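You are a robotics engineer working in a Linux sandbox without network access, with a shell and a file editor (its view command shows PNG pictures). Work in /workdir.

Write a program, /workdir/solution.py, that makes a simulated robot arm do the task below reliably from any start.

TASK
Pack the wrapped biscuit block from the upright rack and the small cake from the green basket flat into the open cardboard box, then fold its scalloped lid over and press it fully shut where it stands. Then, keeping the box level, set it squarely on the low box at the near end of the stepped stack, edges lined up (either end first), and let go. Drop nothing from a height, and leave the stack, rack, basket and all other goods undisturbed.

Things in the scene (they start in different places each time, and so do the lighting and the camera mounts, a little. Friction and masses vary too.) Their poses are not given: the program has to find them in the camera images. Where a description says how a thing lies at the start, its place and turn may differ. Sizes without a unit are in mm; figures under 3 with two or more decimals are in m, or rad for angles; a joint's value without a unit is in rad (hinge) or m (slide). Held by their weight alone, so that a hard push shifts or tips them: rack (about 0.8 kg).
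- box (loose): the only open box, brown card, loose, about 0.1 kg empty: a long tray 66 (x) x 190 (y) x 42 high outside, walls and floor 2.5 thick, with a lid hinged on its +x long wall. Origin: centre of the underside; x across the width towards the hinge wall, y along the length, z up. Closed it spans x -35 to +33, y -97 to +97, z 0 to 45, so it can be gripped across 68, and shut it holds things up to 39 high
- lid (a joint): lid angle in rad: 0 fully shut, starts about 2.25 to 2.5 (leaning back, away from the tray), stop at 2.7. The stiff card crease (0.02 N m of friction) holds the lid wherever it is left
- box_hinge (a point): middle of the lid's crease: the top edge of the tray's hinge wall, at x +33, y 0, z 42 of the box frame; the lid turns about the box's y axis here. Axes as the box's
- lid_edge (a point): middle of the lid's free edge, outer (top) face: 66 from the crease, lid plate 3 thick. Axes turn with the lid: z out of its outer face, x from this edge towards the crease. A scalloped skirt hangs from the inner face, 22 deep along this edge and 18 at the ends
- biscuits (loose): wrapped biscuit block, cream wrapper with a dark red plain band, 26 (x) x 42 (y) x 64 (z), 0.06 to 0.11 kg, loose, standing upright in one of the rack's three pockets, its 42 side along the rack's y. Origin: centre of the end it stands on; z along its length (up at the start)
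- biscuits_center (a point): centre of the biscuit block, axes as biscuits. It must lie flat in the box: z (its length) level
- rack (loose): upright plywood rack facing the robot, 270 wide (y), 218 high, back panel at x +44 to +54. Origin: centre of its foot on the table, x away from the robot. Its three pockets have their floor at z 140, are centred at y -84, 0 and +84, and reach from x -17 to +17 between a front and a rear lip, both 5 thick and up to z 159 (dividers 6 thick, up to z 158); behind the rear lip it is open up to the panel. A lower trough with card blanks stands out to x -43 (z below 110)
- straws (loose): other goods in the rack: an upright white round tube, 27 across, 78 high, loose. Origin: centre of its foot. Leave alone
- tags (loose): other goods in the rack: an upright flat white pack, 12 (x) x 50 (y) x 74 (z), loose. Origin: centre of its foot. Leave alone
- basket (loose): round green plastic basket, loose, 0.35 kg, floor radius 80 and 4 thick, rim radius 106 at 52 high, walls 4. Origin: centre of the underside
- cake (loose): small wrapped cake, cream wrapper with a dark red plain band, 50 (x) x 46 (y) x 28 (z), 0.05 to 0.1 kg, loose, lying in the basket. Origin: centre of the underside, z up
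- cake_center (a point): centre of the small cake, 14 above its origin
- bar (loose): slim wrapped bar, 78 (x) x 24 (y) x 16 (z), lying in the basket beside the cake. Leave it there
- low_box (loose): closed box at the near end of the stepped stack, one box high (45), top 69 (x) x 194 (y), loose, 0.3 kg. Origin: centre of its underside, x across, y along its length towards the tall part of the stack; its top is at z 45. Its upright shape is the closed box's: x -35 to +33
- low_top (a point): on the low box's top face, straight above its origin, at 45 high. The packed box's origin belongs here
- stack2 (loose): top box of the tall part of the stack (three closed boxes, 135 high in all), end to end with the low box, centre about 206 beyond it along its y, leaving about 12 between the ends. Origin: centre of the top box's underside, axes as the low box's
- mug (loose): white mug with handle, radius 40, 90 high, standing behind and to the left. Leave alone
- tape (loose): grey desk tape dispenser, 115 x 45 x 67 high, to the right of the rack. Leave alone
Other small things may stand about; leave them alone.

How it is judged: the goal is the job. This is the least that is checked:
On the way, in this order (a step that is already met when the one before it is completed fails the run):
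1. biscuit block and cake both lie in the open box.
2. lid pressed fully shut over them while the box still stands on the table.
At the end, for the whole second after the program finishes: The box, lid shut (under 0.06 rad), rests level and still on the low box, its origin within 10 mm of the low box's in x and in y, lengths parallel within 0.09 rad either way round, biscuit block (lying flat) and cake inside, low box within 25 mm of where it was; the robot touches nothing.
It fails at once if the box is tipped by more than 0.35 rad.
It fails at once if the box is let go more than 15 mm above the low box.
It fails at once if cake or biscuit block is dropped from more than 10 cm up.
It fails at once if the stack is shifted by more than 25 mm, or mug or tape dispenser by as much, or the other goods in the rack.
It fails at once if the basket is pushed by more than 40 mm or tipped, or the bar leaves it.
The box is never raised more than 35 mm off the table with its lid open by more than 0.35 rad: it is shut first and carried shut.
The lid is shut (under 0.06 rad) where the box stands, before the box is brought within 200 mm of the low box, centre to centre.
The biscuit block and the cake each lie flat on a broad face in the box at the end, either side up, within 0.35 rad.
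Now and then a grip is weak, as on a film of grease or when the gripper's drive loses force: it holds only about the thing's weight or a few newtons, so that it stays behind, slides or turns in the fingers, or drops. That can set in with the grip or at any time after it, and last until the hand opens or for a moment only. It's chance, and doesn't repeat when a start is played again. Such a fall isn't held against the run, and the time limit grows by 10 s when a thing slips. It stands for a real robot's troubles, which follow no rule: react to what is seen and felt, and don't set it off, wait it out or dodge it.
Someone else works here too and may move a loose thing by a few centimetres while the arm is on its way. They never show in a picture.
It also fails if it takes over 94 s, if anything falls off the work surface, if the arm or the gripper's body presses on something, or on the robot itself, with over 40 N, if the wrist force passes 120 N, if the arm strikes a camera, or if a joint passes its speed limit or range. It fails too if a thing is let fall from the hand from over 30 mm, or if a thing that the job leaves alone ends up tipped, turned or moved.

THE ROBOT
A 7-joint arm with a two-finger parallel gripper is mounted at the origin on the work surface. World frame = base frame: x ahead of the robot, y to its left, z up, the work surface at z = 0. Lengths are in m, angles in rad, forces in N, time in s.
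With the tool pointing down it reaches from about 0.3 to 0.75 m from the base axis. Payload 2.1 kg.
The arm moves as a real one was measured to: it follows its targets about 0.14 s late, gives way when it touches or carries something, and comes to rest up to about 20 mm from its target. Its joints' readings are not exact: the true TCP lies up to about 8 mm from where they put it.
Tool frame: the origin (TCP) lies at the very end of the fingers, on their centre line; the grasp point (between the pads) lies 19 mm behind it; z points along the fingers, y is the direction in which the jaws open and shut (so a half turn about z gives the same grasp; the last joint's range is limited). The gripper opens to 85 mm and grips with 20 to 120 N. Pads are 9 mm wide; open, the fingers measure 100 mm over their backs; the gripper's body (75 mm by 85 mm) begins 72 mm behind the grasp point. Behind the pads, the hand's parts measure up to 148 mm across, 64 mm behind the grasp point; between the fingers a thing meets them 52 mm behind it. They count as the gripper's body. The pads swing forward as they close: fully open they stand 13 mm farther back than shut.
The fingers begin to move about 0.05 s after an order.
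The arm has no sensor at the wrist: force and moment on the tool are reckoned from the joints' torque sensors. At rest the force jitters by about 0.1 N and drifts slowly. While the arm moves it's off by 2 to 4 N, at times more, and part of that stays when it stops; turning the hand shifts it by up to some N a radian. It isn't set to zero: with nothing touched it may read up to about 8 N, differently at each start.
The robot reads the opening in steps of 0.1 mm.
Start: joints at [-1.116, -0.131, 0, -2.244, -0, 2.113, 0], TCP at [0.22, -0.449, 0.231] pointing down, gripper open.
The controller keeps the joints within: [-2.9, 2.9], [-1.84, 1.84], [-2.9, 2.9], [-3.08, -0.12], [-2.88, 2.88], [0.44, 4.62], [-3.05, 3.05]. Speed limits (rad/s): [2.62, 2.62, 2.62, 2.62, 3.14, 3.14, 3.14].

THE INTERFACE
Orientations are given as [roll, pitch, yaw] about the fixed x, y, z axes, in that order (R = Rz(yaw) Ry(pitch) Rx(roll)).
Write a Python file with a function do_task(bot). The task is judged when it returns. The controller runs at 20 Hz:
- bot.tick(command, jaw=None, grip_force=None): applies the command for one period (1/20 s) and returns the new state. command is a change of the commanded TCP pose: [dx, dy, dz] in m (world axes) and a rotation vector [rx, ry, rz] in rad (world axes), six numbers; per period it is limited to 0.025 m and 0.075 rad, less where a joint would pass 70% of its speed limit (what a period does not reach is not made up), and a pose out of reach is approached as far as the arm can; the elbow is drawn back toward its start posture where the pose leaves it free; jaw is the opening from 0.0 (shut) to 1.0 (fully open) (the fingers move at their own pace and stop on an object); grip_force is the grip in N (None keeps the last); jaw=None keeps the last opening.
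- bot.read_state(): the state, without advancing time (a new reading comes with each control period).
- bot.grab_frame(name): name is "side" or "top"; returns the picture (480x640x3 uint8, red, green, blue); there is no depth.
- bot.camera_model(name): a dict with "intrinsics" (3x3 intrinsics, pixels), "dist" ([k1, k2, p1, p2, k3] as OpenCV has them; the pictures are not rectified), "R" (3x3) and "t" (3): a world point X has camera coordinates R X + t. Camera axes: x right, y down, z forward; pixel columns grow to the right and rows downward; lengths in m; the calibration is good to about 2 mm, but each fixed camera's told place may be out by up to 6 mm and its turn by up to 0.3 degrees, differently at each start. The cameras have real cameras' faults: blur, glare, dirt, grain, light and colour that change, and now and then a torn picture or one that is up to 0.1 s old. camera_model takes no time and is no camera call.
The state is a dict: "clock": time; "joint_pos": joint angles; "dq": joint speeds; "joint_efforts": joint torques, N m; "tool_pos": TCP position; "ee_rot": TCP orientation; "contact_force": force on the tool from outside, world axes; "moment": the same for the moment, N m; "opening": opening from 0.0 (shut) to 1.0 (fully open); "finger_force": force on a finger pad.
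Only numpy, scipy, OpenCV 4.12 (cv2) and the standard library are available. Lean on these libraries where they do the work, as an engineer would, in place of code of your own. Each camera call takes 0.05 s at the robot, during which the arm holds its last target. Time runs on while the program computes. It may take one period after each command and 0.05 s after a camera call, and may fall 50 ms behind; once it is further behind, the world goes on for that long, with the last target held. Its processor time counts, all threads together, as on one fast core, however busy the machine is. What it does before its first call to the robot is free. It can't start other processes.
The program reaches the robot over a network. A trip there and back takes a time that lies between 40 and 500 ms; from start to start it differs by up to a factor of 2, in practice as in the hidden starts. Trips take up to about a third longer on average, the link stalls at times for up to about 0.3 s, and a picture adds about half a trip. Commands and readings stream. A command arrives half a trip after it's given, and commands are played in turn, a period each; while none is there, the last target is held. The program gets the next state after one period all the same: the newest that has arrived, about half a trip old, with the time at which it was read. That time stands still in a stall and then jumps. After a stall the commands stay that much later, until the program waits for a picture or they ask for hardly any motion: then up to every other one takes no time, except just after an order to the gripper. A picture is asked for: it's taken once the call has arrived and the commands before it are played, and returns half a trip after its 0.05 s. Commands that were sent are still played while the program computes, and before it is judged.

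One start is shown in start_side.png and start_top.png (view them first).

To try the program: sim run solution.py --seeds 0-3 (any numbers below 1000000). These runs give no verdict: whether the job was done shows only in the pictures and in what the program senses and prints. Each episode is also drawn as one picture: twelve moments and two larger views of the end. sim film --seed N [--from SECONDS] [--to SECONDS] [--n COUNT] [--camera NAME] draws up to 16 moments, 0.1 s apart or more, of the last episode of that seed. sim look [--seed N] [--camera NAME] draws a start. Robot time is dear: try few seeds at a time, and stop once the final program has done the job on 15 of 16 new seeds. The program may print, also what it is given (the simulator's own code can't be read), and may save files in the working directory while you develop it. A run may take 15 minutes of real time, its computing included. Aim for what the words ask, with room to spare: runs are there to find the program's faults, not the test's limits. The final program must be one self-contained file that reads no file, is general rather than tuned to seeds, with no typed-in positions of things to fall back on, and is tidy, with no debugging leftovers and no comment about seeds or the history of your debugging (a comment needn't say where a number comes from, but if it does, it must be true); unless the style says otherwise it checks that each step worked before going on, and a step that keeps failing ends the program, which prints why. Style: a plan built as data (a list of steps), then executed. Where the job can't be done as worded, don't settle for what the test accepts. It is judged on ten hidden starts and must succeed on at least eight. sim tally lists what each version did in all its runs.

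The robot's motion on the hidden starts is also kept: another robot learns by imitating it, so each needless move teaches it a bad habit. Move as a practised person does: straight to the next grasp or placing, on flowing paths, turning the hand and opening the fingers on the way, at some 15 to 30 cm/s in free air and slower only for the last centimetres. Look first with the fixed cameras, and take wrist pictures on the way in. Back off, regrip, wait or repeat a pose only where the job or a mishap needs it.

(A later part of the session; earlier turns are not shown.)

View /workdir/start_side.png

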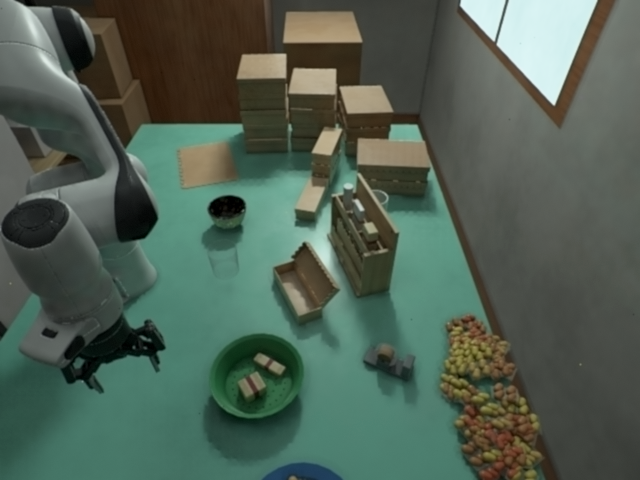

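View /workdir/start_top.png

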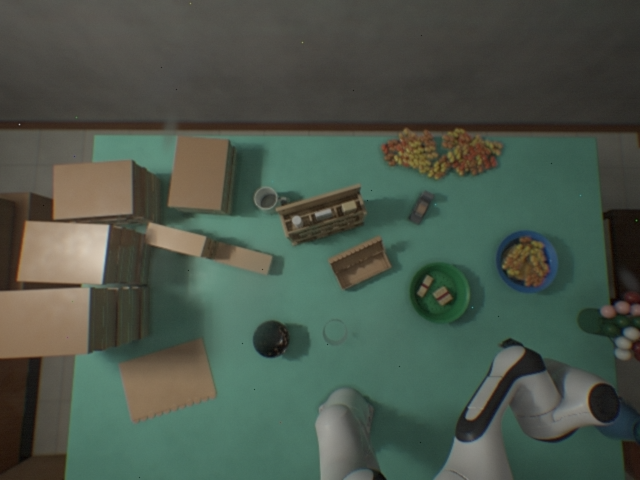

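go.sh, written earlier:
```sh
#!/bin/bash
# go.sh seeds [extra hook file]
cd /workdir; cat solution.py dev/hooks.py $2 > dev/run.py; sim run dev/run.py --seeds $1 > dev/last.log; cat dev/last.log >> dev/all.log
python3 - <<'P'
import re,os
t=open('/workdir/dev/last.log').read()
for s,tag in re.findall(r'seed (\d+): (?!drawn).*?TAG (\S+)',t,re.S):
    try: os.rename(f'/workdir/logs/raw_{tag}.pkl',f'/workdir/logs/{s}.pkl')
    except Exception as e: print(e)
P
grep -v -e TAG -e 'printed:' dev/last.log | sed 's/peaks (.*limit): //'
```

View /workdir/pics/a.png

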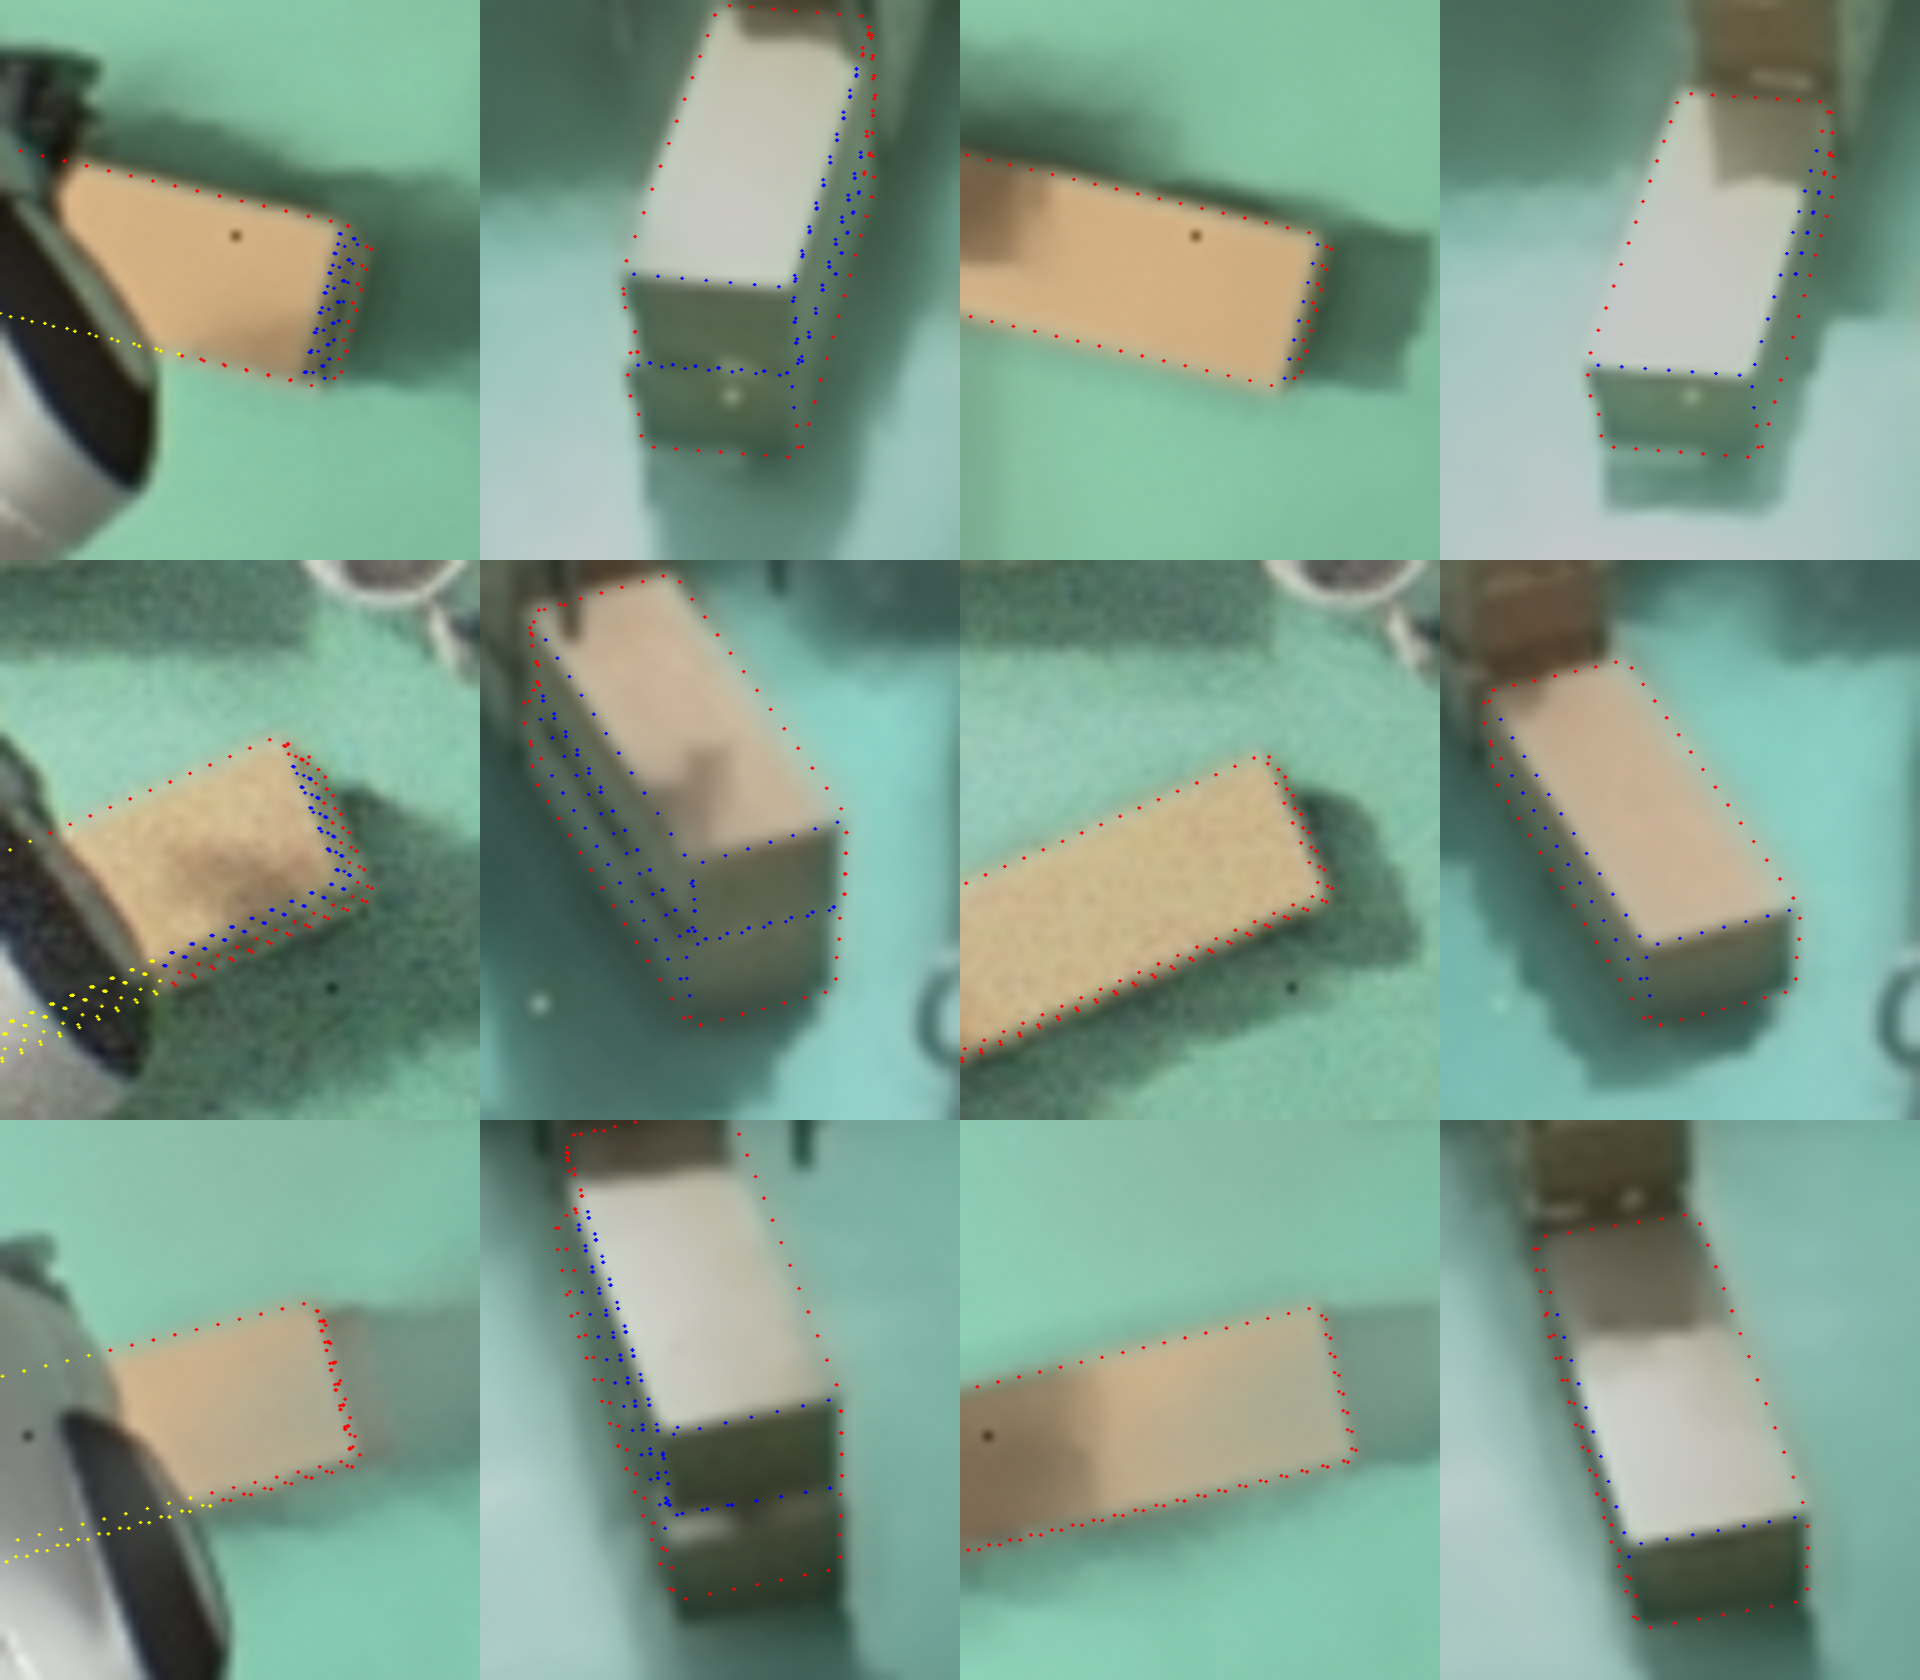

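```bash
cd /workdir && wc -l solution.py && sed -n 1,480p solution.py
```

```bash
cd /workdir && sed -n 480,940p solution.py
```

```bash
cd /workdir && sed -n 940,1400p solution.py
```

```bash
cd /workdir && cat dev/hooks.py dev/go.sh dev/show.py dev/t3.py dev/u.py dev/ed.py; sim tally
```

```text
1442 solution.py
"""Pack the cake and the biscuit block, shut the box and set it on the low box.

Things are found by fitting models made of cuboids to the edges in the two fixed cameras'
pictures. The gripper is fitted in the same way, which takes out the error between the cameras
and the joint readings. The job itself is the list PLAN at the end of the file.
"""
import collections
import itertools

import cv2
import numpy as np
from scipy.interpolate import interp1d
from scipy.spatial.transform import Rotation, Slerp

cv2.setNumThreads(1)

MM = 1e-3
X, Y, Z = np.eye(3)
DOWN = np.diag([1.0, -1.0, -1.0])


class Mishap(Exception):
    """A step did not work. `resume` names the step to go on from, if not the usual one."""

    def __init__(self, why, resume=None):
        super().__init__(why)
        self.resume = resume


# ------------------------------------------------------------------ geometry


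def turn(vector):
    return cv2.Rodrigues(np.asarray(vector, float))[0]


def frame(origin=(0, 0, 0), rotation=np.eye(3)):
    T = np.eye(4)
    T[:3, :3], T[:3, 3] = rotation, origin
    return T


def apply(T, points):
    return np.asarray(points) @ T[:3, :3].T + T[:3, 3]


def shifted(T, shift):
    return frame(shift) @ T


def moved(T, change):
    return frame(T[:3, 3] + change[:3], turn(change[3:]) @ T[:3, :3])


def difference(a, b):
    """The shift and rotation vector (world axes) that take pose b to pose a."""
    return np.r_[a[:3, 3] - b[:3, 3], Rotation.from_matrix(a[:3, :3] @ b[:3, :3].T).as_rotvec()]


def between(a, b, share):
    return moved(a, share * difference(b, a))


def heading(T):
    return np.arctan2(T[1, 0], T[0, 0])


def wrap(angle, period=2 * np.pi):
    return (angle + period / 2) % period - period / 2


def unit(v):
    return v / np.maximum(np.linalg.norm(v, axis=-1, keepdims=True), 1e-12)


def lattice(radius, step):
    """Level shifts on a square grid within a circle."""
    ticks = np.arange(-round(radius / step), round(radius / step) + 1) * step
    shifts = np.stack(np.meshgrid(ticks, ticks, [0.0]), -1).reshape(-1, 3)
    return shifts[np.linalg.norm(shifts, axis=1) <= radius * 1.01]


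def block(x, y, z, T=np.eye(4)):
    """A cuboid (frame at its centre, half sizes) from its spans in mm in the frame T."""
    spans = np.sort(np.array([x, y, z], float)) * MM
    return T @ frame(spans.mean(1)), np.diff(spans).ravel() / 2


def strut(a, b, width, thickness, T=np.eye(4)):
    """A cuboid between two points (y, z) in mm, `width` wide along x."""
    dy, dz = np.subtract(b, a)
    T = T @ frame((0, a[0] * MM, a[1] * MM), turn(X * np.arctan2(-dy, dz)))
    return block((-width / 2, width / 2), (-thickness / 2, thickness / 2), (0, np.hypot(dy, dz)), T)


def carried(blocks, T):
    return [(T @ centre, half) for centre, half in blocks]


def spun(angle):
    return frame(rotation=turn(Z * angle))


def cylinder(radius, z):
    side = radius * np.tan(np.pi / 8)
    return [block((-radius, radius), (-side, side), z, spun(k * np.pi / 4)) for k in range(4)]


CORNERS = np.array(list(itertools.product((-1, 1), repeat=3)), float)
EDGES = np.array([(i, j) for i in range(8) for j in range(i) if (i ^ j) in (1, 2, 4)])


class Solid:
    """A union of cuboids."""

    def __init__(self, blocks, T=np.eye(4)):
        frames = T @ np.array([b[0] for b in blocks])
        self.axes, self.centres = frames[:, :3, :3], frames[:, :3, 3]
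        self.halves = np.array([b[1] for b in blocks])

    def corners(self):
        return self.centres[:, None] + (CORNERS * self.halves[:, None]) @ self.axes.transpose(0, 2, 1)

    def edge_points(self, spacing, eye=None):
        """Points along the edges, evenly spaced as seen from `eye`; their directions and cuboids."""
        corners = self.corners()
        start = corners[:, EDGES[:, 0]].reshape(-1, 3)
        span = corners[:, EDGES[:, 1]].reshape(-1, 3) - start
        length = np.linalg.norm(span if eye is None else np.cross(span, unit(start - eye)), axis=1)
        counts = np.round(length / spacing).astype(int)
        edge = np.repeat(np.arange(len(counts)), counts)
        share = (np.arange(len(edge)) - (np.cumsum(counts) - counts)[edge] + 0.5) / counts[edge]
        return start[edge] + span[edge] * share[:, None], unit(span[edge]), edge // len(EDGES)

    def surface_points(self, spacing):
        return np.concatenate([self.corners().reshape(-1, 3), self.edge_points(spacing)[0]])

    def cast(self, eye, points):
        """How far the rays from eye through the points get (1 = to the point), and the face hit."""
        origin = np.einsum("mij,mi->jm", self.axes, eye - self.centres).astype(np.float32)[:, :, None]
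        ray = self.axes.transpose(2, 0, 1).astype(np.float32) @ (points - eye).T.astype(np.float32)
        inverse = 1 / (ray + np.float32(1e-12))
        middle, half = -origin * inverse, self.halves.T.astype(np.float32)[:, :, None] * np.abs(inverse)
        near = middle - half
        entry = near.max(0)
        entry[entry > (middle + half).min(0)] = np.inf
        first, rays = entry.argmin(0), np.arange(len(points))
        return entry[first, rays], self.axes[first, :, near[:, first, rays].argmax(0)]

    def clearance(self, points, far=0.04):
        """The least distance of the points from the solid, negative inside, `far` at most."""
        corners = self.corners().reshape(-1, 3)
        points = points[((points > corners.min(0) - far) & (points < corners.max(0) + far)).all(1)]
        gap = np.abs((points[None] - self.centres[:, None]) @ self.axes) - self.halves[:, None]
        return (np.linalg.norm(np.maximum(gap, 0), axis=2) + np.minimum(gap.max(2), 0)).min(initial=far)


# ------------------------------------------------------------------ the things' shapes

HINGE = np.array([33, 0, 42]) * MM
BOX_FLOOR, BOX_RIM, BOX_HEIGHT, BOX_WIDTH = 2.5 * MM, 42 * MM, 45 * MM, 68 * MM
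BOX_MIDDLE = -1 * MM * X
TRAY = [block((-33, 33), (-95, 95), (0, 2.5)),
        block((-33, -30.5), (-95, 95), (0, 42)), block((30.5, 33), (-95, 95), (0, 42)),
        block((-33, 33), (-95, -92.5), (0, 42)), block((-33, 33), (92.5, 95), (0, 42))]
LID = [block((-68, 0), (-97, 97), (0, 3)), block((-68, -66), (-97, 97), (-19, 0)),
       block((-68, -4), (-97, -95), (-15, 0)), block((-68, -4), (95, 97), (-15, 0))]
LID_AT_START = 2.37
SHUT_BOX = [block((-35, 33), (-97, 97), (23, 45)), block((-33, 33), (-95, 95), (0, 23))]
TALL_STACK = [block((-35, 33), (-97, 97), (0, 135))]
STACK_PITCH = 206 * MM
RACK = [block((44, 54), (-135, 135), (0, 218)), block((-43, 44), (-135, 135), (0, 4)),
        block((-31, 44), (-135, -127), (0, 160)), block((-31, 44), (127, 135), (0, 160)),
        block((-22, -17), (-127, 127), (135, 159)), block((-20, 44), (-127, 127), (0, 140))]
RACK_TROUGH = [block((-43, 0), (-135, 135), (0, 55)), block((-31, 0), (-135, 135), (0, 110))]
POCKETS, POCKET_FLOOR = (-84 * MM, 0.0, 84 * MM), 140 * MM
BASKET = cylinder(76, (0, 4)) + [strut((80, 2), (104, 51), 41, 4, spun(k * np.pi / 8)) for k in range(16)]
BASKET_FLOOR, BASKET_RADIUS = 4 * MM, 80 * MM
MUG, MUG_WITH_HANDLE = cylinder(39, (0, 90)), cylinder(70, (0, 85))


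# Kinds of edge, by what lies on their inner and outer side: an upward face, an upright one, the table.
TOP_TABLE, WALL_TABLE, TOP_WALL, TOP_TOP, WALL_WALL = range(5)
# Log-odds of an edge of each kind, as weights on how much the picture gets redder inward, brighter
# inward, changes brightness either way, and a constant.
CARD_EDGES = np.float32([[5.5, 1.3, 2.2, -3.1], [4.2, -1.2, 2.7, -2.9], [0.5, 1.9, 2.0, -1.3],
                         [0, 0, 2.4, -1.0], [0, 0, 1.9, -0.8]])
WRAPPER_EDGES = np.float32([[4.0, 1.5, 1.5, -3.4], [4.3, 0, 0.5, -2.4], [0.8, 2.2, 2.0, -1.8],
                            [0, 3.0, 1.8, -2.0], [0, 0.5, 0.8, -0.3]])
BASKET_EDGES = np.float32([[-4.5, -0.5, 1.5, -2.2]] * 5)
MUG_EDGES = np.float32([[4.5, 1.0, 0.5, -2.8]] * 2 + [[0, 1.0, 1.0, -0.8]] * 3)


class Thing:
    """Something with a pose (x, y, yaw) on a level support at height z.

    `warmth` says how its outline shows: 1 redder than the table, -1 greener, 0 darker.
    """

    spacing, edges = 9 * MM, CARD_EDGES
    doubt = np.array([0.02, 0.02, 0.3])

    def __init__(self, name, blocks, pose=(0, 0, 0), warmth=1):
        self.name, self.blocks, self.warmth = name, blocks, warmth
        self.pose, self.z, self.lost = np.array(pose, float), 0.0, False

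    @property
    def frame(self):
        return frame((*self.pose[:2], self.z), turn(Z * self.pose[2]))

    def put(self, T):
        self.pose[:3], self.z = (*T[:2, 3], heading(T)), T[2, 3]

    def local(self, point):
        return apply(np.linalg.inv(self.frame), point)

    def shape(self):
        return self.blocks

    def solid(self):
        return Solid(self.shape(), self.frame)

    def motions(self, points, parts):
        """How points on the thing move with each number of its pose: (points, numbers, 3)."""
        swing = np.cross(Z, points - self.frame[:3, 3])
        return np.stack([np.broadcast_to(X, swing.shape), np.broadcast_to(Y, swing.shape), swing], 1)

    def crisp(self, points):
        """Which of the points on its model's edges can be relied on to show as straight edges."""
        return np.ones(len(points), bool)

    def band(self, eye):
        """Points on its red band that face the eye, and beside the band: (3, points, 3)."""
        return np.zeros((3, 0, 3))


class Round(Thing):
    """A thing whose yaw does not matter."""

    doubt = np.array([0.02, 0.02, 1e-6])

    def __init__(self, name, blocks, edges, warmth):
        super().__init__(name, blocks, warmth=warmth)
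        self.edges = edges


class Box(Thing):
    """The box to be packed. The fourth number of its pose is the lid's angle."""

    doubt = np.array([0.02, 0.02, 0.3, 0.3])

    def __init__(self):
        super().__init__("box", TRAY, (0, 0, 0, LID_AT_START))

    def shape(self):
        return TRAY + carried(LID, self.lid)

    @property
    def lid(self):
        return frame(HINGE, turn(Y * self.pose[3]))

    def crisp(self, points):
        x, _, z = apply(np.linalg.inv(self.frame @ self.lid), points).T
        scalloped = (x < -65.9 * MM) & (np.abs(z + 19 * MM) < 0.1 * MM)
        return ~scalloped

    def motions(self, points, parts):
        T = self.frame
        lid = np.cross(T[:3, 1], points - apply(T, HINGE)) * (parts >= len(TRAY))[:, None]
        return np.concatenate([super().motions(points, parts), lid[:, None]], 1)


class Goods(Thing):
    """A wrapped block with a red band round its longest axis. `up` is the size that is upright."""

    spacing, edges = 5 * MM, WRAPPER_EDGES

    def __init__(self, name, sizes, up):
        super().__init__(name, [])
        self.sizes = sorted(sizes)
        self.rest(up)

    def rest(self, up):
        self.up = up
        x, y = (s for s in self.sizes if s != up)
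        self.extent = np.array([x, y, up]) * MM
        self.blocks = [block((-x / 2, x / 2), (-y / 2, y / 2), (0, up))]

    @property
    def flat(self):
        return self.up == self.sizes[0]

    @property
    def in_rack(self):
        return self.z > POCKET_FLOOR / 2

    def crisp(self, points):
        return points[:, 2] > (self.z + self.extent[2] - 15 * MM if self.in_rack else -np.inf)

    def band(self, eye):
        if self.in_rack:
            return super().band(eye)
        solid, axis = self.solid(), np.argmax(self.extent)
        reach = solid.axes[0].T * solid.halves[0][:, None]
        a, b = np.delete(reach, axis, 0)
        points = [solid.centres[0] + face + share * side
                  for face, side in ((a, b), (-a, b), (b, a), (-b, a)) for share in (-0.5, 0, 0.5)
                  if unit(face) @ unit(eye - solid.centres[0]) > 0.5]
        return np.reshape(points, (-1, 3)) + np.multiply.outer([0, -12 * MM, 12 * MM], unit(reach[axis]))[:, None]


# ------------------------------------------------------------------ the robot's shape

FULL_GAP = 85 * MM
FLANGE, TOOL_LENGTH = 0.107, 0.2984
LINKS = [(0, 0.333, 0), (0, 0, -1), (0, 0.316, 1), (0.0825, 0, 1), (-0.0825, 0.384, -1), (0, 0, 1), (0.088, 0, 1)]
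# Capsules (link, from, to, radius) that cover the arm down to the gripper's flange.
ARM_COVER = [(0, (0, 0, -0.3), (0, 0, 0), 0.09), (1, (0, 0, -0.07), (0, 0, 0.07), 0.08),
             (2, (0, 0, -0.316), (0, 0, -0.05), 0.08), (3, (0, 0, -0.06), (0, 0, 0.06), 0.08),
             (2, (0, 0, -0.07), (0.0825, 0.03, 0), 0.075), (3, (0, 0, 0.03), (-0.0825, 0.08, 0), 0.075),
             (4, (0, 0, -0.3), (0, 0.03, -0.19), 0.068), (4, (0, 0.06, -0.2), (0, 0.09, -0.02), 0.045),
             (5, (0, 0, -0.075), (0, 0, 0.01), 0.06), (5, (0, 0, 0), (0.088, 0, 0), 0.056),
             (6, (0, 0, -0.045), (0, 0, 0.07), 0.053), (6, (0.025, 0.06, 0.08), (0.06, 0.025, 0.08), 0.03),
             (6, (0.045, 0.075, 0.083), (0.075, 0.045, 0.083), 0.02)]
WRIST = [block((-50, 100), (-40, 40), (-240, -195), spun(np.pi / 4))]


def link_frames(joints):
    frames, T = [], np.eye(4)
    for (a, d, quarters), q in zip(LINKS, joints):
        T = T @ frame(X * a, turn(X * quarters * np.pi / 2)) @ frame(Z * d, turn(Z * q))
        frames.append(T)
    return np.array(frames)


def jacobian(links, point, link=6):
    axes = links[:, :3, 2] * (np.arange(7) <= link)[:, None]
    return np.r_[np.cross(axes, apply(links[link], point) - links[:, :3, 3]).T, axes.T]


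def finger_swing(gap):
    return np.arcsin((gap / MM / 2 - 5.5) / 57.5)


def tip_setback(gap):
    """How far behind the TCP the fingertips stand with the jaws `gap` apart."""
    return (57.2 - 57.5 * np.cos(finger_swing(gap))) * MM


def hand_blocks(gap):
    """The gripper in the tool frame: a body, and a parallel linkage on either side."""
    pad, tip = gap / MM / 2, -tip_setback(gap) / MM
    crank = 0.58 - finger_swing(gap)
    elbow = np.array([31 + 31.7 * np.cos(crank), -124 + 31.7 * np.sin(crank)])
    blocks = cylinder(34, (-191, -143)) + [block((-16, 16), (-26.5, 26.5), (-150, -99.5)),
                                           block((-9.5, 9.5), (-38, 38), (-150, -115))]
    for side in (spun(0), spun(np.pi)):
        blocks += [block((-4.5, 4.5), (pad, pad + 7.5), (tip - 38, tip), side),
                   block((-6.7, 6.7), (pad + 3.3, pad + 13), (tip - 58, tip - 25.5), side),
                   strut((pad + 4, tip - 58), (pad + 24.5, tip - 68), 16, 8.5, side),
                   strut((pad + 25, tip - 65.5), elbow - (0, 4), 24, 10, side),
                   strut((13, -112), (pad + 8, tip - 62), 25, 9.5, side),
                   strut((30.6, -123), elbow, 9, 9, side)]
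    return blocks


def hand_points(gap):
    """Points on the hand for keeping clear of things, with the fingers' roots taken wide."""
    pad, tip = gap / MM / 2, -tip_setback(gap) / MM
    roots = [strut((pad + 9, tip - 24), (pad + 25, tip - 64), 27, 9, spun(angle)) for angle in (0, np.pi)]
    return Solid(hand_blocks(gap) + roots + WRIST).surface_points(25 * MM)


class Hand(Thing):
    """The gripper as the joints place it. Its pose is the shift to where the cameras see it."""

    spacing = 4 * MM

    def __init__(self, reading, gap, error):
        super().__init__("gripper", hand_blocks(gap), error, warmth=0)
        self.reading = reading

    @property
    def frame(self):
        return shifted(self.reading, self.pose)


# ------------------------------------------------------------------ pictures

# How much larger than the green picture the red, green and blue ones are.
COLOUR_FRINGES = {"top": (0.002, 0.0, -0.0023), "side": (0.0, 0.0, 0.0)}
CAMERA_DOUBT = np.array([3 * MM] * 3 + [0.0025] * 3)
PIXEL_NOISE = 1.5


class Camera:
    def __init__(self, name, model):
        self.name, self.R = name, np.array(model["R"])
        self.K, self.dist = np.array(model["intrinsics"]), np.array(model["dist"])
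        self.eye = -self.R.T @ np.array(model["t"])
        self.correction = np.zeros(6)

    def correct(self, change):
        self.eye, self.R = self.eye + change[:3], self.R @ turn(-change[3:])
        self.correction += change

    def project(self, points, shifts=None):
        """Pixels of the points, or of the points moved by each shift. Searching needs this
        faster than cv2.projectPoints gives it."""
        x, y, z = np.moveaxis((points - self.eye) @ self.R.T, -1, 0).astype(np.float32, order="C")
        if shifts is not None:
            x, y, z = map(np.add.outer, (self.R @ shifts.T).astype(np.float32), (x, y, z))
        x, y = x / z, y / z
        if self.dist.any():
            k1, k2, p1, p2, k3 = self.dist.tolist()
            r2 = x * x + y * y
            scale = 1 + r2 * (k1 + r2 * (k2 + r2 * k3)) + 2 * p1 * y + 2 * p2 * x
            x, y = x * scale + p2 * r2, y * scale + p1 * r2
        (fx, _, cx), (_, fy, cy) = self.K[:2].tolist()
        return np.stack([fx * x + cx, fy * y + cy], -1)

    def pixel_size(self, points):
        return np.linalg.norm(points - self.eye, axis=-1) / self.K[0, 0]


def lookup(image, pixels):
    shape = pixels.shape[:-1] + image.shape[2:]
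    if not pixels.size:
        return np.zeros(shape, np.float32)
    grid = np.ascontiguousarray(pixels, np.float32).reshape(-1, pixels.shape[-2], 2)
    return cv2.remap(image, grid, None, cv2.INTER_LINEAR).reshape(shape)


def slopes(channels, blur):
    """Gradients of two channels: both along the columns, then both along the rows."""
    image = cv2.GaussianBlur(cv2.merge(channels), (0, 0), blur)
    return cv2.merge([cv2.Sobel(image, -1, du, dv, ksize=1, scale=0.5) for du, dv in ((1, 0), (0, 1))])


def across_edge(slope, normal):
    return (slope[..., 0] * normal[:, 0] + slope[..., 2] * normal[:, 1],
            slope[..., 1] * normal[:, 0] + slope[..., 3] * normal[:, 1])


class View:
    """One picture, prepared for matching. `clear` is 0 where the robot is in the way."""

    def __init__(self, camera, picture):
        self.camera = camera
        h, w = picture.shape[:2]
        channels = [c.astype(np.float32) + 8 for c in cv2.split(picture)]
        for i, spread in enumerate(COLOUR_FRINGES[camera.name]):
            if spread:
                shrink = cv2.getRotationMatrix2D(((w - 1) / 2, (h - 1) / 2), 0, 1 / (1 + spread))
                channels[i] = cv2.warpAffine(channels[i], shrink, (w, h), borderMode=cv2.BORDER_REPLICATE)
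        r, g, b = channels
        light = (r + g + g + b) / 4
        self.bright, self.warm, self.yellow = cv2.log(light), cv2.log(r / g), cv2.log(g / b)
        self.coarse, self.fine = slopes([self.bright, self.warm], 1.5), slopes([light, r - g], 0.6)
        self.level = cv2.blur(light, (7, 7))
        self.clear = np.ones((h, w), np.float32)

    def at(self, image, points):
        return lookup(image, self.camera.project(points))

    def hide(self, pixels, margin):
        hull = cv2.convexHull(np.round(pixels).astype(np.int32))
        cv2.fillConvexPoly(self.clear, hull, 0)
        cv2.polylines(self.clear, [hull], True, 0, margin)

    def hide_arm(self, links):
        angles = np.linspace(0, 2 * np.pi, 16, endpoint=False)
        ring = np.c_[np.cos(angles), np.sin(angles)]
        for link, a, b, radius in ARM_COVER:
            ends = apply(links[link], [a, b])
            radii = 1.08 * radius / self.camera.pixel_size(ends)
            self.hide((self.camera.project(ends)[:, None] + radii[:, None, None] * ring).reshape(-1, 2), 1)

    def hide_solid(self, solid):
        for pixels in self.camera.project(solid.corners()):
```

```text
        for pixels in self.camera.project(solid.corners()):
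            self.hide(pixels, 3)


class Outline:
    """The edges of a thing that a view shows, each of one of the kinds above."""

    def __init__(self, thing, view, others=(), thinning=1):
        self.thing, self.view = thing, view
        eye, solid = view.camera.eye, thing.solid()
        points, along, parts = solid.edge_points(thing.spacing * thinning, eye)
        seen = (solid.cast(eye, points)[0] > 0.9996) & thing.crisp(points)
        points, along, parts, n = points[seen], along[seen], parts[seen], seen.sum()
        inward = unit(np.cross(points - eye, along)) * view.camera.pixel_size(points)[:, None]
        probes = np.concatenate([points + k * inward for k in (1.5, -1.5, 0.3, -0.3)])
        depth, face = solid.cast(eye, probes)
        depth, face = np.minimum(depth, 2).reshape(4, n), face.reshape(4, n, 3)
        own = depth < 2
        keep = (own[0] != own[1]) & (own[2] != own[3])
        if thing.warmth > 0:
            crease = (np.abs((face[2] * face[3]).sum(1)) < 0.8) | (np.abs(depth[2] - depth[3]) > 0.008)
            keep |= crease & own[:2].any(0)
        self.band, self.whole = thing.band(eye), keep.sum()
        depth, face = depth[:2], face[:2]
        for other in others:
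            reached, hit = other.cast(eye, np.concatenate([probes[:2 * n], points, self.band[0]]))
            nearer = reached[:2 * n].reshape(2, n) < depth
            depth[nearer], face[nearer] = reached[:2 * n][nearer.ravel()], hit[:2 * n][nearer.ravel()]
            keep &= reached[2 * n:3 * n] > 0.9996
            self.band = self.band[:, reached[3 * n:] > 0.9996]
        table = depth == 2
        top = (np.abs(face[..., 2]) > 0.6) & ~table
        rank = 4 * ~table + 2 * top + own[:2]
        inward[rank[1] > rank[0]] *= -1
        kinds = np.where(table.any(0), WALL_TABLE - top.sum(0), np.choose(top.sum(0), (WALL_WALL, TOP_WALL, TOP_TOP)))
        self.points, self.along, self.inward = points[keep], along[keep], inward[keep]
        self.parts, self.kinds = parts[keep], kinds[keep]
        self.rim, self.odds = self.kinds <= WALL_TABLE, thing.edges[self.kinds].T

    def normals(self, points, along, inward):
        """The points' pixels, the edges' inward unit normals, and the pixels per step inward."""
        here, ahead, inside = self.view.camera.project(np.stack([points, points + along * MM, points + inward]))
        normal = unit((ahead - here)[:, ::-1] * np.float32([1, -1]))
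        gain = ((inside - here) * normal).sum(1)
        return here, normal * np.sign(gain)[:, None], np.abs(gain)

    def evidence(self, shifts, yaw):
        """The summed log-odds of the thing being there, turned by yaw and moved by each shift."""
        view, R, centre = self.view, turn(Z * yaw), self.thing.frame[:3, 3]
        points = (self.points - centre) @ R.T + centre
        normal = self.normals(points, self.along @ R.T, self.inward @ R.T)[1].astype(np.float32)
        pixels = view.camera.project(points, shifts)
        light, warm = across_edge(lookup(view.coarse, pixels), normal)
        light, (redder, brighter, either, constant) = np.tanh(12 * light), self.odds
        odds = redder * np.tanh(25 * warm) + brighter * light + either * np.abs(light) + constant
        total = (np.maximum(odds, -2.5) * lookup(view.clear, pixels)).sum(1)
        if self.band.size:
            pixels = view.camera.project((self.band - centre) @ R.T + centre, shifts).swapaxes(0, 1)
            bright, warm = lookup(view.bright, pixels), lookup(view.warm, pixels)
            stripe = np.minimum(4 * (bright[1:].min(0) - bright[0]), 14 * (warm[0] - warm[1:].max(0)))
            total += self.whole * ((1.5 * np.tanh(stripe) - 0.4) * lookup(view.clear, pixels[0])).mean(1)
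        return total

    def measure(self, reach):
        """For each point: how many pixels inward the picture's edge lies, its weight, and the
        pixels that the point moves inward per metre along each world axis."""
        view = self.view
        pixels, normal, gain = self.normals(self.points, self.along, self.inward)
        offsets = np.arange(-reach, reach + 0.1, 0.5)
        slope = lookup(view.fine, pixels + offsets[:, None, None] * normal)
        light, warm = across_edge(slope / (lookup(view.level, pixels)[:, None] + 1), normal)
        if self.thing.warmth:
            light = np.where((self.odds[1] > 1.6) & ~self.rim, np.maximum(light, 0), light)
            strength = np.hypot(light, 2.5 * np.where(self.rim, np.maximum(warm * self.thing.warmth, 0), warm))
        else:
            strength = np.maximum(-light, 0)
        before, middle, after = strength[:-2], strength[1:-1], strength[2:]
        peaks = np.where((middle >= before) & (middle > after), middle, 0)
        peaks = peaks * np.exp(-0.5 * (offsets[1:-1, None] / (0.6 * reach)) ** 2)
        best = peaks.argmax(0), np.arange(len(pixels))
        bend = np.maximum(2 * middle[best] - before[best] - after[best], 1e-9)
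        offset = offsets[1:-1][best[0]] + np.clip(0.25 * (after[best] - before[best]) / bend, -0.5, 0.5)
        weight = np.tanh(peaks[best] * 10) ** 2 * (lookup(view.clear, pixels) > 0.99)
        weight *= np.where(self.odds[3] < -1.1, 1, 0.4)
        return offset, weight, self.inward * (gain / (self.inward ** 2).sum(1))[:, None]


STAY = np.zeros((1, 3))


def fit_table(thing, views, shifts, yaws, others=(), thinning=2):
    """How well the thing fits, for each yaw (rows) and shift (columns): the views' log-odds per
    point of its outline. Hidden parts count neither for nor against."""
    outlines = [Outline(thing, view, others, thinning) for view in views]
    evidence = np.sum([[o.evidence(shifts, yaw) for yaw in yaws] for o in outlines], 0)
    return evidence / max(1, *(o.whole for o in outlines))


def search(thing, views, shifts=STAY, yaws=(0.0,), others=(), thinning=2, penalty=0.0):
    """Move the thing by the shift and yaw that fit the views best. Returns that fit."""
    fits = fit_table(thing, views, shifts, yaws, others, thinning)
    i, j = np.unravel_index(np.argmax(fits - penalty), fits.shape)
    thing.pose[:3] += (*shifts[j, :2], yaws[i])
    return fits[i, j]


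def robust_step(J, offset, weight, prior, pull):
    """A Gauss-Newton step that discounts stray edges, and the information behind it."""
    step = np.zeros(J.shape[1])
    for scale in (2.0, 1.0, 0.7, 0.5):
        w = weight / (1 + ((offset - J @ step) / scale) ** 2) / PIXEL_NOISE ** 2
        information = J.T @ (J * w[:, None]) + prior
        step = np.linalg.solve(information, J.T @ (w * offset) + prior @ pull)
    return step, information


def refine(things, views, others=(), reaches=(3, 2), calibrate=False):
    """Fit the things' poses, and if asked the cameras' mounts, to the edges in the views."""
    cameras = [view.camera for view in views if calibrate]
    starts = np.cumsum([0] + [len(thing.pose) for thing in things] + [6] * len(cameras))
    prior = np.diag(np.concatenate([thing.doubt for thing in things] + [CAMERA_DOUBT] * len(cameras)) ** -2.0)
    for reach in reaches:
        rows, solids = [], {thing: thing.solid() for thing in things if thing.warmth > 0}
        for (i, thing), (k, view) in itertools.product(enumerate(things), enumerate(views, len(things))):
            outline = Outline(thing, view, [s for t, s in solids.items() if t is not thing] + list(others))
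            offset, weight, gain = outline.measure(reach)
            J = np.zeros((len(gain), len(prior)))
            J[:, starts[i]:starts[i + 1]] = np.einsum("nkj,nj->nk", thing.motions(outline.points, outline.parts), gain)
            if calibrate:
                J[:, starts[k]:starts[k + 1]] = -np.c_[gain, np.cross(outline.points - view.camera.eye, gain)]
            rows.append((J, offset, weight))
        pull = np.concatenate([np.zeros(starts[len(things)])] + [-camera.correction for camera in cameras])
        steps = np.split(robust_step(*map(np.concatenate, zip(*rows)), prior, pull)[0], starts[1:])
        for thing, step in zip(things, steps):
            thing.pose += step
        for camera, step in zip(cameras, steps[len(things):]):
            camera.correct(step)


# ------------------------------------------------------------------ the arm

PERIOD = 0.05
FAST, BRISK, CAREFUL, CREEP = 0.27, 0.17, 0.10, 0.03
TURN_RATE = 1.15
BLEND = np.hanning(10)[1:-1] / np.hanning(10).sum()
LAG = 0.11
# A model of the arm's soft controller and joint friction, in line with its recorded motion.
JOINT_STIFFNESS, JOINT_DAMPING = np.diag([40, 30, 50, 25, 35, 25, 10]), np.diag([4, 6, 5, 5, 3, 2, 1])
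TOOL_STIFFNESS, TOOL_DAMPING = np.diag([400] * 3 + [15] * 3), np.diag([37] * 3 + [2] * 3)
JOINT_FRICTION = np.array([0.85, 1.45, 0.6, 0.9, 0.95, 0.47, 0.32])
LINK_MASSES = [(1, 3.2, (0, -0.07, 0.03)), (2, 2.4, (0.04, 0.02, -0.04)), (3, 2.9, (-0.04, 0.04, 0.02)),
               (4, 2.5, (0, 0.04, -0.11)), (5, 2.0, (0.06, 0, 0)), (6, 2.0, (0, 0, 0.13))]
TRIM_LIMIT, TRIM_LEAK = np.array([0.04] * 3 + [0.15] * 3), np.array([0.08, 0.08, 0.015, 0.08, 0.08, 0.08])


class Arm:
    """Follows blended paths. Poses given to it are where the cameras should see the TCP."""

    def __init__(self, bot):
        self.bot, self.state = bot, bot.read_state()
        self.error = np.zeros(3)
        self.aim = self.sent = self.expected = self.reading
        self.in_flight = collections.deque([self.aim] * 3, 3)
        self.velocity, self.miss, self.trim = np.zeros((3, 6))
        self.joint_velocity, self.friction = np.zeros((2, 7))
        self.forces = collections.deque([self.state["contact_force"]] * 16, 16)
        self.jaw, self.grip_force = FULL_GAP, 40.0
        self.held_gap, self.taken_at = None, None

    @property
    def reading(self):
        return frame(self.state["tool_pos"], Rotation.from_euler("xyz", self.state["ee_rot"]).as_matrix())

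    @property
    def pose(self):
        return shifted(self.reading, self.error)

    @property
    def target(self):
        return shifted(self.aim, self.error)

    @property
    def gap(self):
        return self.state["opening"] * FULL_GAP

    @property
    def push(self):
        """The force on the tool beyond what was read a moment ago."""
        return self.forces[-1] - np.median(list(self.forces)[:10], 0)

    def lead(self):
        """How far the command must lead the aim for all joints to follow it LAG late."""
        links = link_frames(self.state["joint_pos"])
        J, flange = jacobian(links, Z * TOOL_LENGTH), jacobian(links, Z * FLANGE)
        inverse = J.T @ np.linalg.inv(J @ J.T + 9e-4 * np.eye(6))
        speed = inverse @ self.velocity
        acceleration, self.joint_velocity = (speed - self.joint_velocity) / PERIOD, speed
        self.friction = np.clip(self.friction + (speed + 2.5 * inverse @ self.miss) * PERIOD / 0.002, -1, 1)
        torque = JOINT_FRICTION * self.friction + 0.08 * acceleration
        torque += (JOINT_DAMPING + flange.T @ TOOL_DAMPING @ flange) @ speed
        for link, mass, centre in LINK_MASSES:
            lever = jacobian(links, centre, link)[:3]
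            torque += mass * lever.T @ lever @ acceleration
        return J @ np.linalg.solve(JOINT_STIFFNESS + flange.T @ TOOL_STIFFNESS @ flange, torque) - LAG * self.velocity

    def tick(self, aim, touching=False):
        """One period towards `aim`, as the joints read it. While touching, height is not corrected."""
        ease = PERIOD / (PERIOD + LAG)
        self.velocity += ease * (difference(aim, self.aim) / PERIOD - self.velocity)
        self.aim = aim
        step = difference(moved(aim, self.lead() + self.trim + 0.35 * self.miss), self.sent)
        for part, limit in ((step[:3], 0.024), (step[3:], 0.072)):
            part *= min(1, limit / (np.linalg.norm(part) + 1e-12))
        self.sent = moved(self.sent, step)
        clock = self.state["clock"]
        self.state = self.bot.tick(step, jaw=self.jaw / FULL_GAP, grip_force=self.grip_force)
        self.in_flight.append(aim)
        pace = ease * difference(self.in_flight[0], self.expected)
        self.expected = moved(self.expected, pace)
        if self.state["clock"] <= clock:
            return
        self.forces.append(self.state["contact_force"])
        self.miss = difference(self.expected, self.reading)
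        for miss, v, slow, most in ((self.miss[:3], pace[:3], 0.003, 0.008), (self.miss[3:], pace[3:], 0.01, 0.03)):
            # At speed, an error along the path is mostly the network's delay.
            miss[:] = np.clip(miss - v * (v @ miss) / (v @ v + slow ** 2), -most, most)
        self.miss[2] *= not touching
        haste = min(1, np.linalg.norm(pace[:3]) / 0.012 + np.linalg.norm(pace[3:]) / 0.05)
        self.trim = np.clip(self.trim * (1 - TRIM_LEAK * haste) + 0.06 * self.miss, -TRIM_LIMIT, TRIM_LIMIT)

    def path(self, waypoints):
        """(aim, jaw) for each period, through (pose, speed[, jaw]) waypoints with rounded corners."""
        poses, times, jaws = [self.aim], [0.0], [self.jaw]
        for pose, speed, *jaw in waypoints:
            poses.append(shifted(pose, -self.error))
            shift, rotation = np.linalg.norm(difference(poses[-1], poses[-2]).reshape(2, 3), axis=1)
            times.append(times[-1] + max(shift / speed, rotation / TURN_RATE, 1e-3))
            jaws += jaw or jaws[-1:]
        poses, half = np.array(poses), len(BLEND) // 2
        clock = np.clip(np.arange(2 - len(BLEND), times[-1] / PERIOD + len(BLEND)) * PERIOD, 0, times[-1])
        sharp = np.concatenate([Slerp(times, Rotation.from_matrix(poses[:, :3, :3]))(clock).as_matrix(),
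                                interp1d(times, poses[:, :3, 3:], axis=0)(clock)], 2)
        smooth = np.lib.stride_tricks.sliding_window_view(sharp, len(BLEND), 0) @ BLEND
        rotations = Rotation.from_matrix(smooth[:, :, :3]).as_matrix()
        legs = np.searchsorted(times, clock[half - 1:])
        return [(frame(T[:, 3], R), jaws[leg]) for T, R, leg in zip(smooth, rotations, legs)]

    def stop(self):
        """Stay where the hand is."""
        self.aim = self.expected = self.reading
        self.in_flight.extend([self.aim] * 3)
        self.velocity[:] = self.joint_velocity[:] = self.miss[:] = 0

    @property
    def holding(self):
        return self.held_gap is not None and self.gap > self.held_gap - 8 * MM

    @property
    def can_put_back(self):
        """Whether the hand is still above the place where it took hold."""
        return self.taken_at is not None and np.linalg.norm((self.aim - self.taken_at)[:2, 3]) < 15 * MM

    @property
    def weak(self):
        return self.state["finger_force"] < 0.5 * self.grip_force

    def check_load(self):
        """A grip that weakens on the way is carried on with: the goal is then the nearest support."""
        if not self.can_put_back:
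            self.taken_at = None
        if self.held_gap is not None and (not self.holding or self.weak and self.can_put_back):
            self.stop()
            raise Mishap("the grip is weak" if self.holding else "it slipped out of the fingers")

    def move(self, *waypoints, limit=14.0):
        """Follow the waypoints, and stop if a force over `limit` lasts."""
        for aim, self.jaw in self.path(waypoints):
            before = self.push
            self.tick(aim)
            self.check_load()
            if min(np.linalg.norm(before), np.linalg.norm(self.push)) > limit:
                self.stop()
                raise Mishap("the hand bumped into something")

    def lower(self, *waypoints, force, beyond=6 * MM):
        """Follow the waypoints down to a surface at the last one and press on it with `force`.
        Returns how far above that waypoint the hand came to rest."""
        goal = waypoints[-1][0]
        path = self.path(waypoints + ((shifted(goal, -Z * beyond * (1 + force / 8)), CREEP),))
        for aim, self.jaw in path + path[-1:] * 4:
            self.tick(aim, touching=aim[2, 3] + self.error[2] < goal[2, 3])
            self.check_load()
            if self.push[2] > force:
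                break
        self.stop()
        return self.pose[2, 3] - goal[2, 3]

    def wait(self, periods, touching=False):
        for _ in range(periods):
            self.tick(self.aim, touching)

    def still_pictures(self, names):
        self.wait(2)
        pictures = [self.bot.grab_frame(name) for name in names]
        self.state = self.bot.read_state()
        self.expected = self.aim
        self.velocity[:] = self.joint_velocity[:] = 0
        return pictures

    def grasp(self, width, force):
        """Close the fingers until they stand still, and check that they hold something `width` wide."""
        self.wait(2)
        self.jaw, self.grip_force, gaps = 0.0, force, [self.gap]
        for _ in range(30):
            clock = self.state["clock"]
            self.tick(self.aim, touching=True)
            gaps += [self.gap] * (self.state["clock"] > clock)
            if len(gaps) > 3 and gaps[-1] < gaps[0] - MM and gaps[-3] - gaps[-1] < 0.4 * MM:
                break
        if abs(self.gap - width) > 6 * MM:
            raise Mishap(f"the fingers closed to {self.gap / MM:.0f} mm, not {width / MM:.0f} mm")
        self.held_gap, self.taken_at = self.gap, self.aim

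    def release(self, gap):
        self.jaw, self.held_gap, self.taken_at = min(gap, FULL_GAP), None, None
        for _ in range(14):
            self.tick(self.aim, touching=True)
            if self.gap > self.jaw - MM:
                break


# ------------------------------------------------------------------ the scene

BOTH, SIDE = ("top", "side"), ("side",)
# A fit must be GOOD to move a thing, FAIR to confirm it where it was, and SURE after a wide search.
FAIR_FIT, GOOD_FIT, SURE_FIT = -0.3, 0.2, 1.3


class Scene:
    """What the cameras have shown of the things and of the gripper."""

    def __init__(self, bot, arm):
        self.arm, self.views = arm, []
        self.cameras = {name: Camera(name, bot.camera_model(name)) for name in BOTH}
        self.box, self.rack = Box(), Thing("rack", RACK)
        self.low_box, self.tall_stack = Thing("low box", SHUT_BOX), Thing("tall stack", TALL_STACK)
        self.basket, self.mug = Round("basket", BASKET, BASKET_EDGES, -1), Round("mug", MUG, MUG_EDGES, 1)
        self.cake, self.bar = Goods("cake", (50, 46, 28), up=28), Goods("bar", (78, 24, 16), up=16)
        self.biscuits = Goods("biscuit block", (26, 42, 64), up=64)
        self.things = [self.box, self.rack, self.low_box, self.tall_stack, self.basket, self.mug,
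                       self.cake, self.bar, self.biscuits]
        self.pocket = 0.0
        self.held, self.grip = None, None
        # Kalman filter for the gripper's error: seven joint offsets and a shift of the cameras.
        self.offsets, self.spread = np.zeros(10), np.eye(10) * 0.003 ** 2

    def standing(self, *but):
        return [t for t in self.things if t not in (self.held, *but) and not (t.lost and isinstance(t, Goods))]

    def rack_goods(self, half_depth, half_width):
        return [block((-half_depth, half_depth), (y / MM - half_width, y / MM + half_width), (140, 218))
                for y in POCKETS if y != self.pocket]

    def backdrop(self, thing):
        """The solids near a thing that can hide its edges or show behind them."""
        near = [t for t in self.standing(thing, self.basket) if np.linalg.norm(t.pose[:2] - thing.pose[:2]) < 0.3]
        return [t.solid() for t in near] + [Solid(self.rack_goods(12, 20), self.rack.frame)] * (self.rack in near)

    def obstacles(self, *but):
        in_rack = Solid(RACK_TROUGH + self.rack_goods(15, 27), self.rack.frame)
        return [thing.solid() for thing in self.standing(*but)] + [in_rack, Solid(MUG_WITH_HANDLE, self.mug.frame)]

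    def holder(self, goods):
        """The rack, box or basket that the goods are in, if any."""
        if goods.in_rack:
            return self.rack
        if (np.abs(self.box.local(goods.frame[:3, 3])[:2]) < (25 * MM, 85 * MM)).all():
            return self.box
        if np.linalg.norm(goods.pose[:2] - self.basket.pose[:2]) < BASKET_RADIUS:
            return self.basket
        return None

    def take_pictures(self, names):
        pictures = self.arm.still_pictures(names)
        self.views = [View(self.cameras[name], picture) for name, picture in zip(names, pictures)]
        for view in self.views:
            view.hide_arm(link_frames(self.arm.state["joint_pos"]))

    def look(self, names=SIDE):
        self.take_pictures(names)
        self.locate_hand((4, 2.5, 2))

    def locate_hand(self, reaches):
        """Update the gripper's error from the views, then blank it and its load out of them."""
        arm = self.arm
        G = np.c_[jacobian(link_frames(arm.state["joint_pos"]), Z * TOOL_LENGTH)[:3], np.eye(3)]
        expected, doubt = G @ self.offsets, G @ self.spread @ G.T + np.eye(3) * MM ** 2
        hand = Hand(arm.reading, arm.gap, expected)
        load = [Solid(self.held.shape(), hand.frame @ self.grip)] if self.held else []
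        outlines = [Outline(hand, view, load) for view in self.views]
        for reach in reaches:
            offset, weight, gain = map(np.concatenate, zip(*(outline.measure(reach) for outline in outlines)))
            step, information = robust_step(gain, offset, weight, np.linalg.inv(doubt), expected - hand.pose)
            hand.pose += step
            for outline in outlines:
                outline.points += step
        K = self.spread @ G.T @ np.linalg.inv(doubt)
        self.offsets += K @ (hand.pose - expected)
        self.spread += K @ (np.linalg.inv(information) - doubt) @ K.T
        arm.error = hand.pose
        for view, solid in itertools.product(self.views, [hand.solid()] + load):
            view.hide_solid(solid)

    @staticmethod
    def require(thing, fit, least=GOOD_FIT):
        thing.lost = fit < least
        if thing.lost:
            raise Mishap(f"the {thing.name} is not to be seen (fit {fit:.2f})")

    def discover(self, thing, others=()):
        """Search the table within the arm's reach for a thing that roughly faces the robot."""
        top = self.views[0]
        places = lattice(0.85, 12 * MM)
        places = places[(places[:, 0] > 0) & (np.linalg.norm(places, axis=1) > 0.3)]
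        thing.pose[:3] = (*top.camera.eye[:2], 0)
        height = thing.solid().corners()[..., 2].max()
        if thing.warmth > 0:
            warm = top.at(top.warm, places + Z * height * 0.8)
            places = places[warm > np.percentile(warm, 30) + 0.1]
        for other in others:
            places = places[np.isinf(other.cast(top.camera.eye, places + Z * height * 0.8)[0])]
        yaws = np.zeros(1) if isinstance(thing, Round) else np.linspace(-0.8, 0.8, 17)
        fits, results = fit_table(thing, [top], places - thing.frame[:3, 3], yaws, thinning=3), []
        for _ in range(3):
            i, j = np.unravel_index(fits.argmax(), fits.shape)
            fits[:, np.linalg.norm(places - places[j], axis=1) < 20 * MM] = -np.inf
            thing.pose[:3] = (*places[j, :2], yaws[i])
            fit = search(thing, self.views, lattice(15 * MM, 5 * MM), yaws[np.abs(yaws) < 0.15] / 2, others)
            results.append((fit, thing.pose.copy()))
        fit, thing.pose = max(results, key=lambda r: r[0])
        self.require(thing, fit)

    def scan(self, goods, centre, radius, step, yaws=12):
        """The best (fit, pose) of the goods within a circle, for each of several yaws."""
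        shifts, found = lattice(radius, step), []
        taken = [t.frame[:3, 3] for t in self.standing(goods) if isinstance(t, Goods) and not t.in_rack]
        penalty = 9 * sum(np.linalg.norm((centre + shifts - p)[:, :2], axis=1) < 28 * MM for p in taken)
        for yaw in np.arange(yaws) * np.pi / yaws:
            goods.pose[:] = (*centre[:2], yaw)
            found.append((search(goods, self.views, shifts, penalty=penalty), goods.pose.copy()))
        return sorted(found, key=lambda f: -f[0])

    def survey(self):
        self.take_pictures(BOTH)
        near, far = frame(-Y * STACK_PITCH / 3), frame(Y * STACK_PITCH * 2 / 3)
        stack = Thing("stack", carried(SHUT_BOX, near) + carried(TALL_STACK, far))
        self.discover(self.basket)
        self.discover(self.rack)
        self.discover(stack, [self.rack.solid()])
        self.discover(self.box, [self.rack.solid(), stack.solid()])
        self.discover(self.mug, [self.rack.solid(), stack.solid(), self.box.solid(), self.basket.solid()])
```

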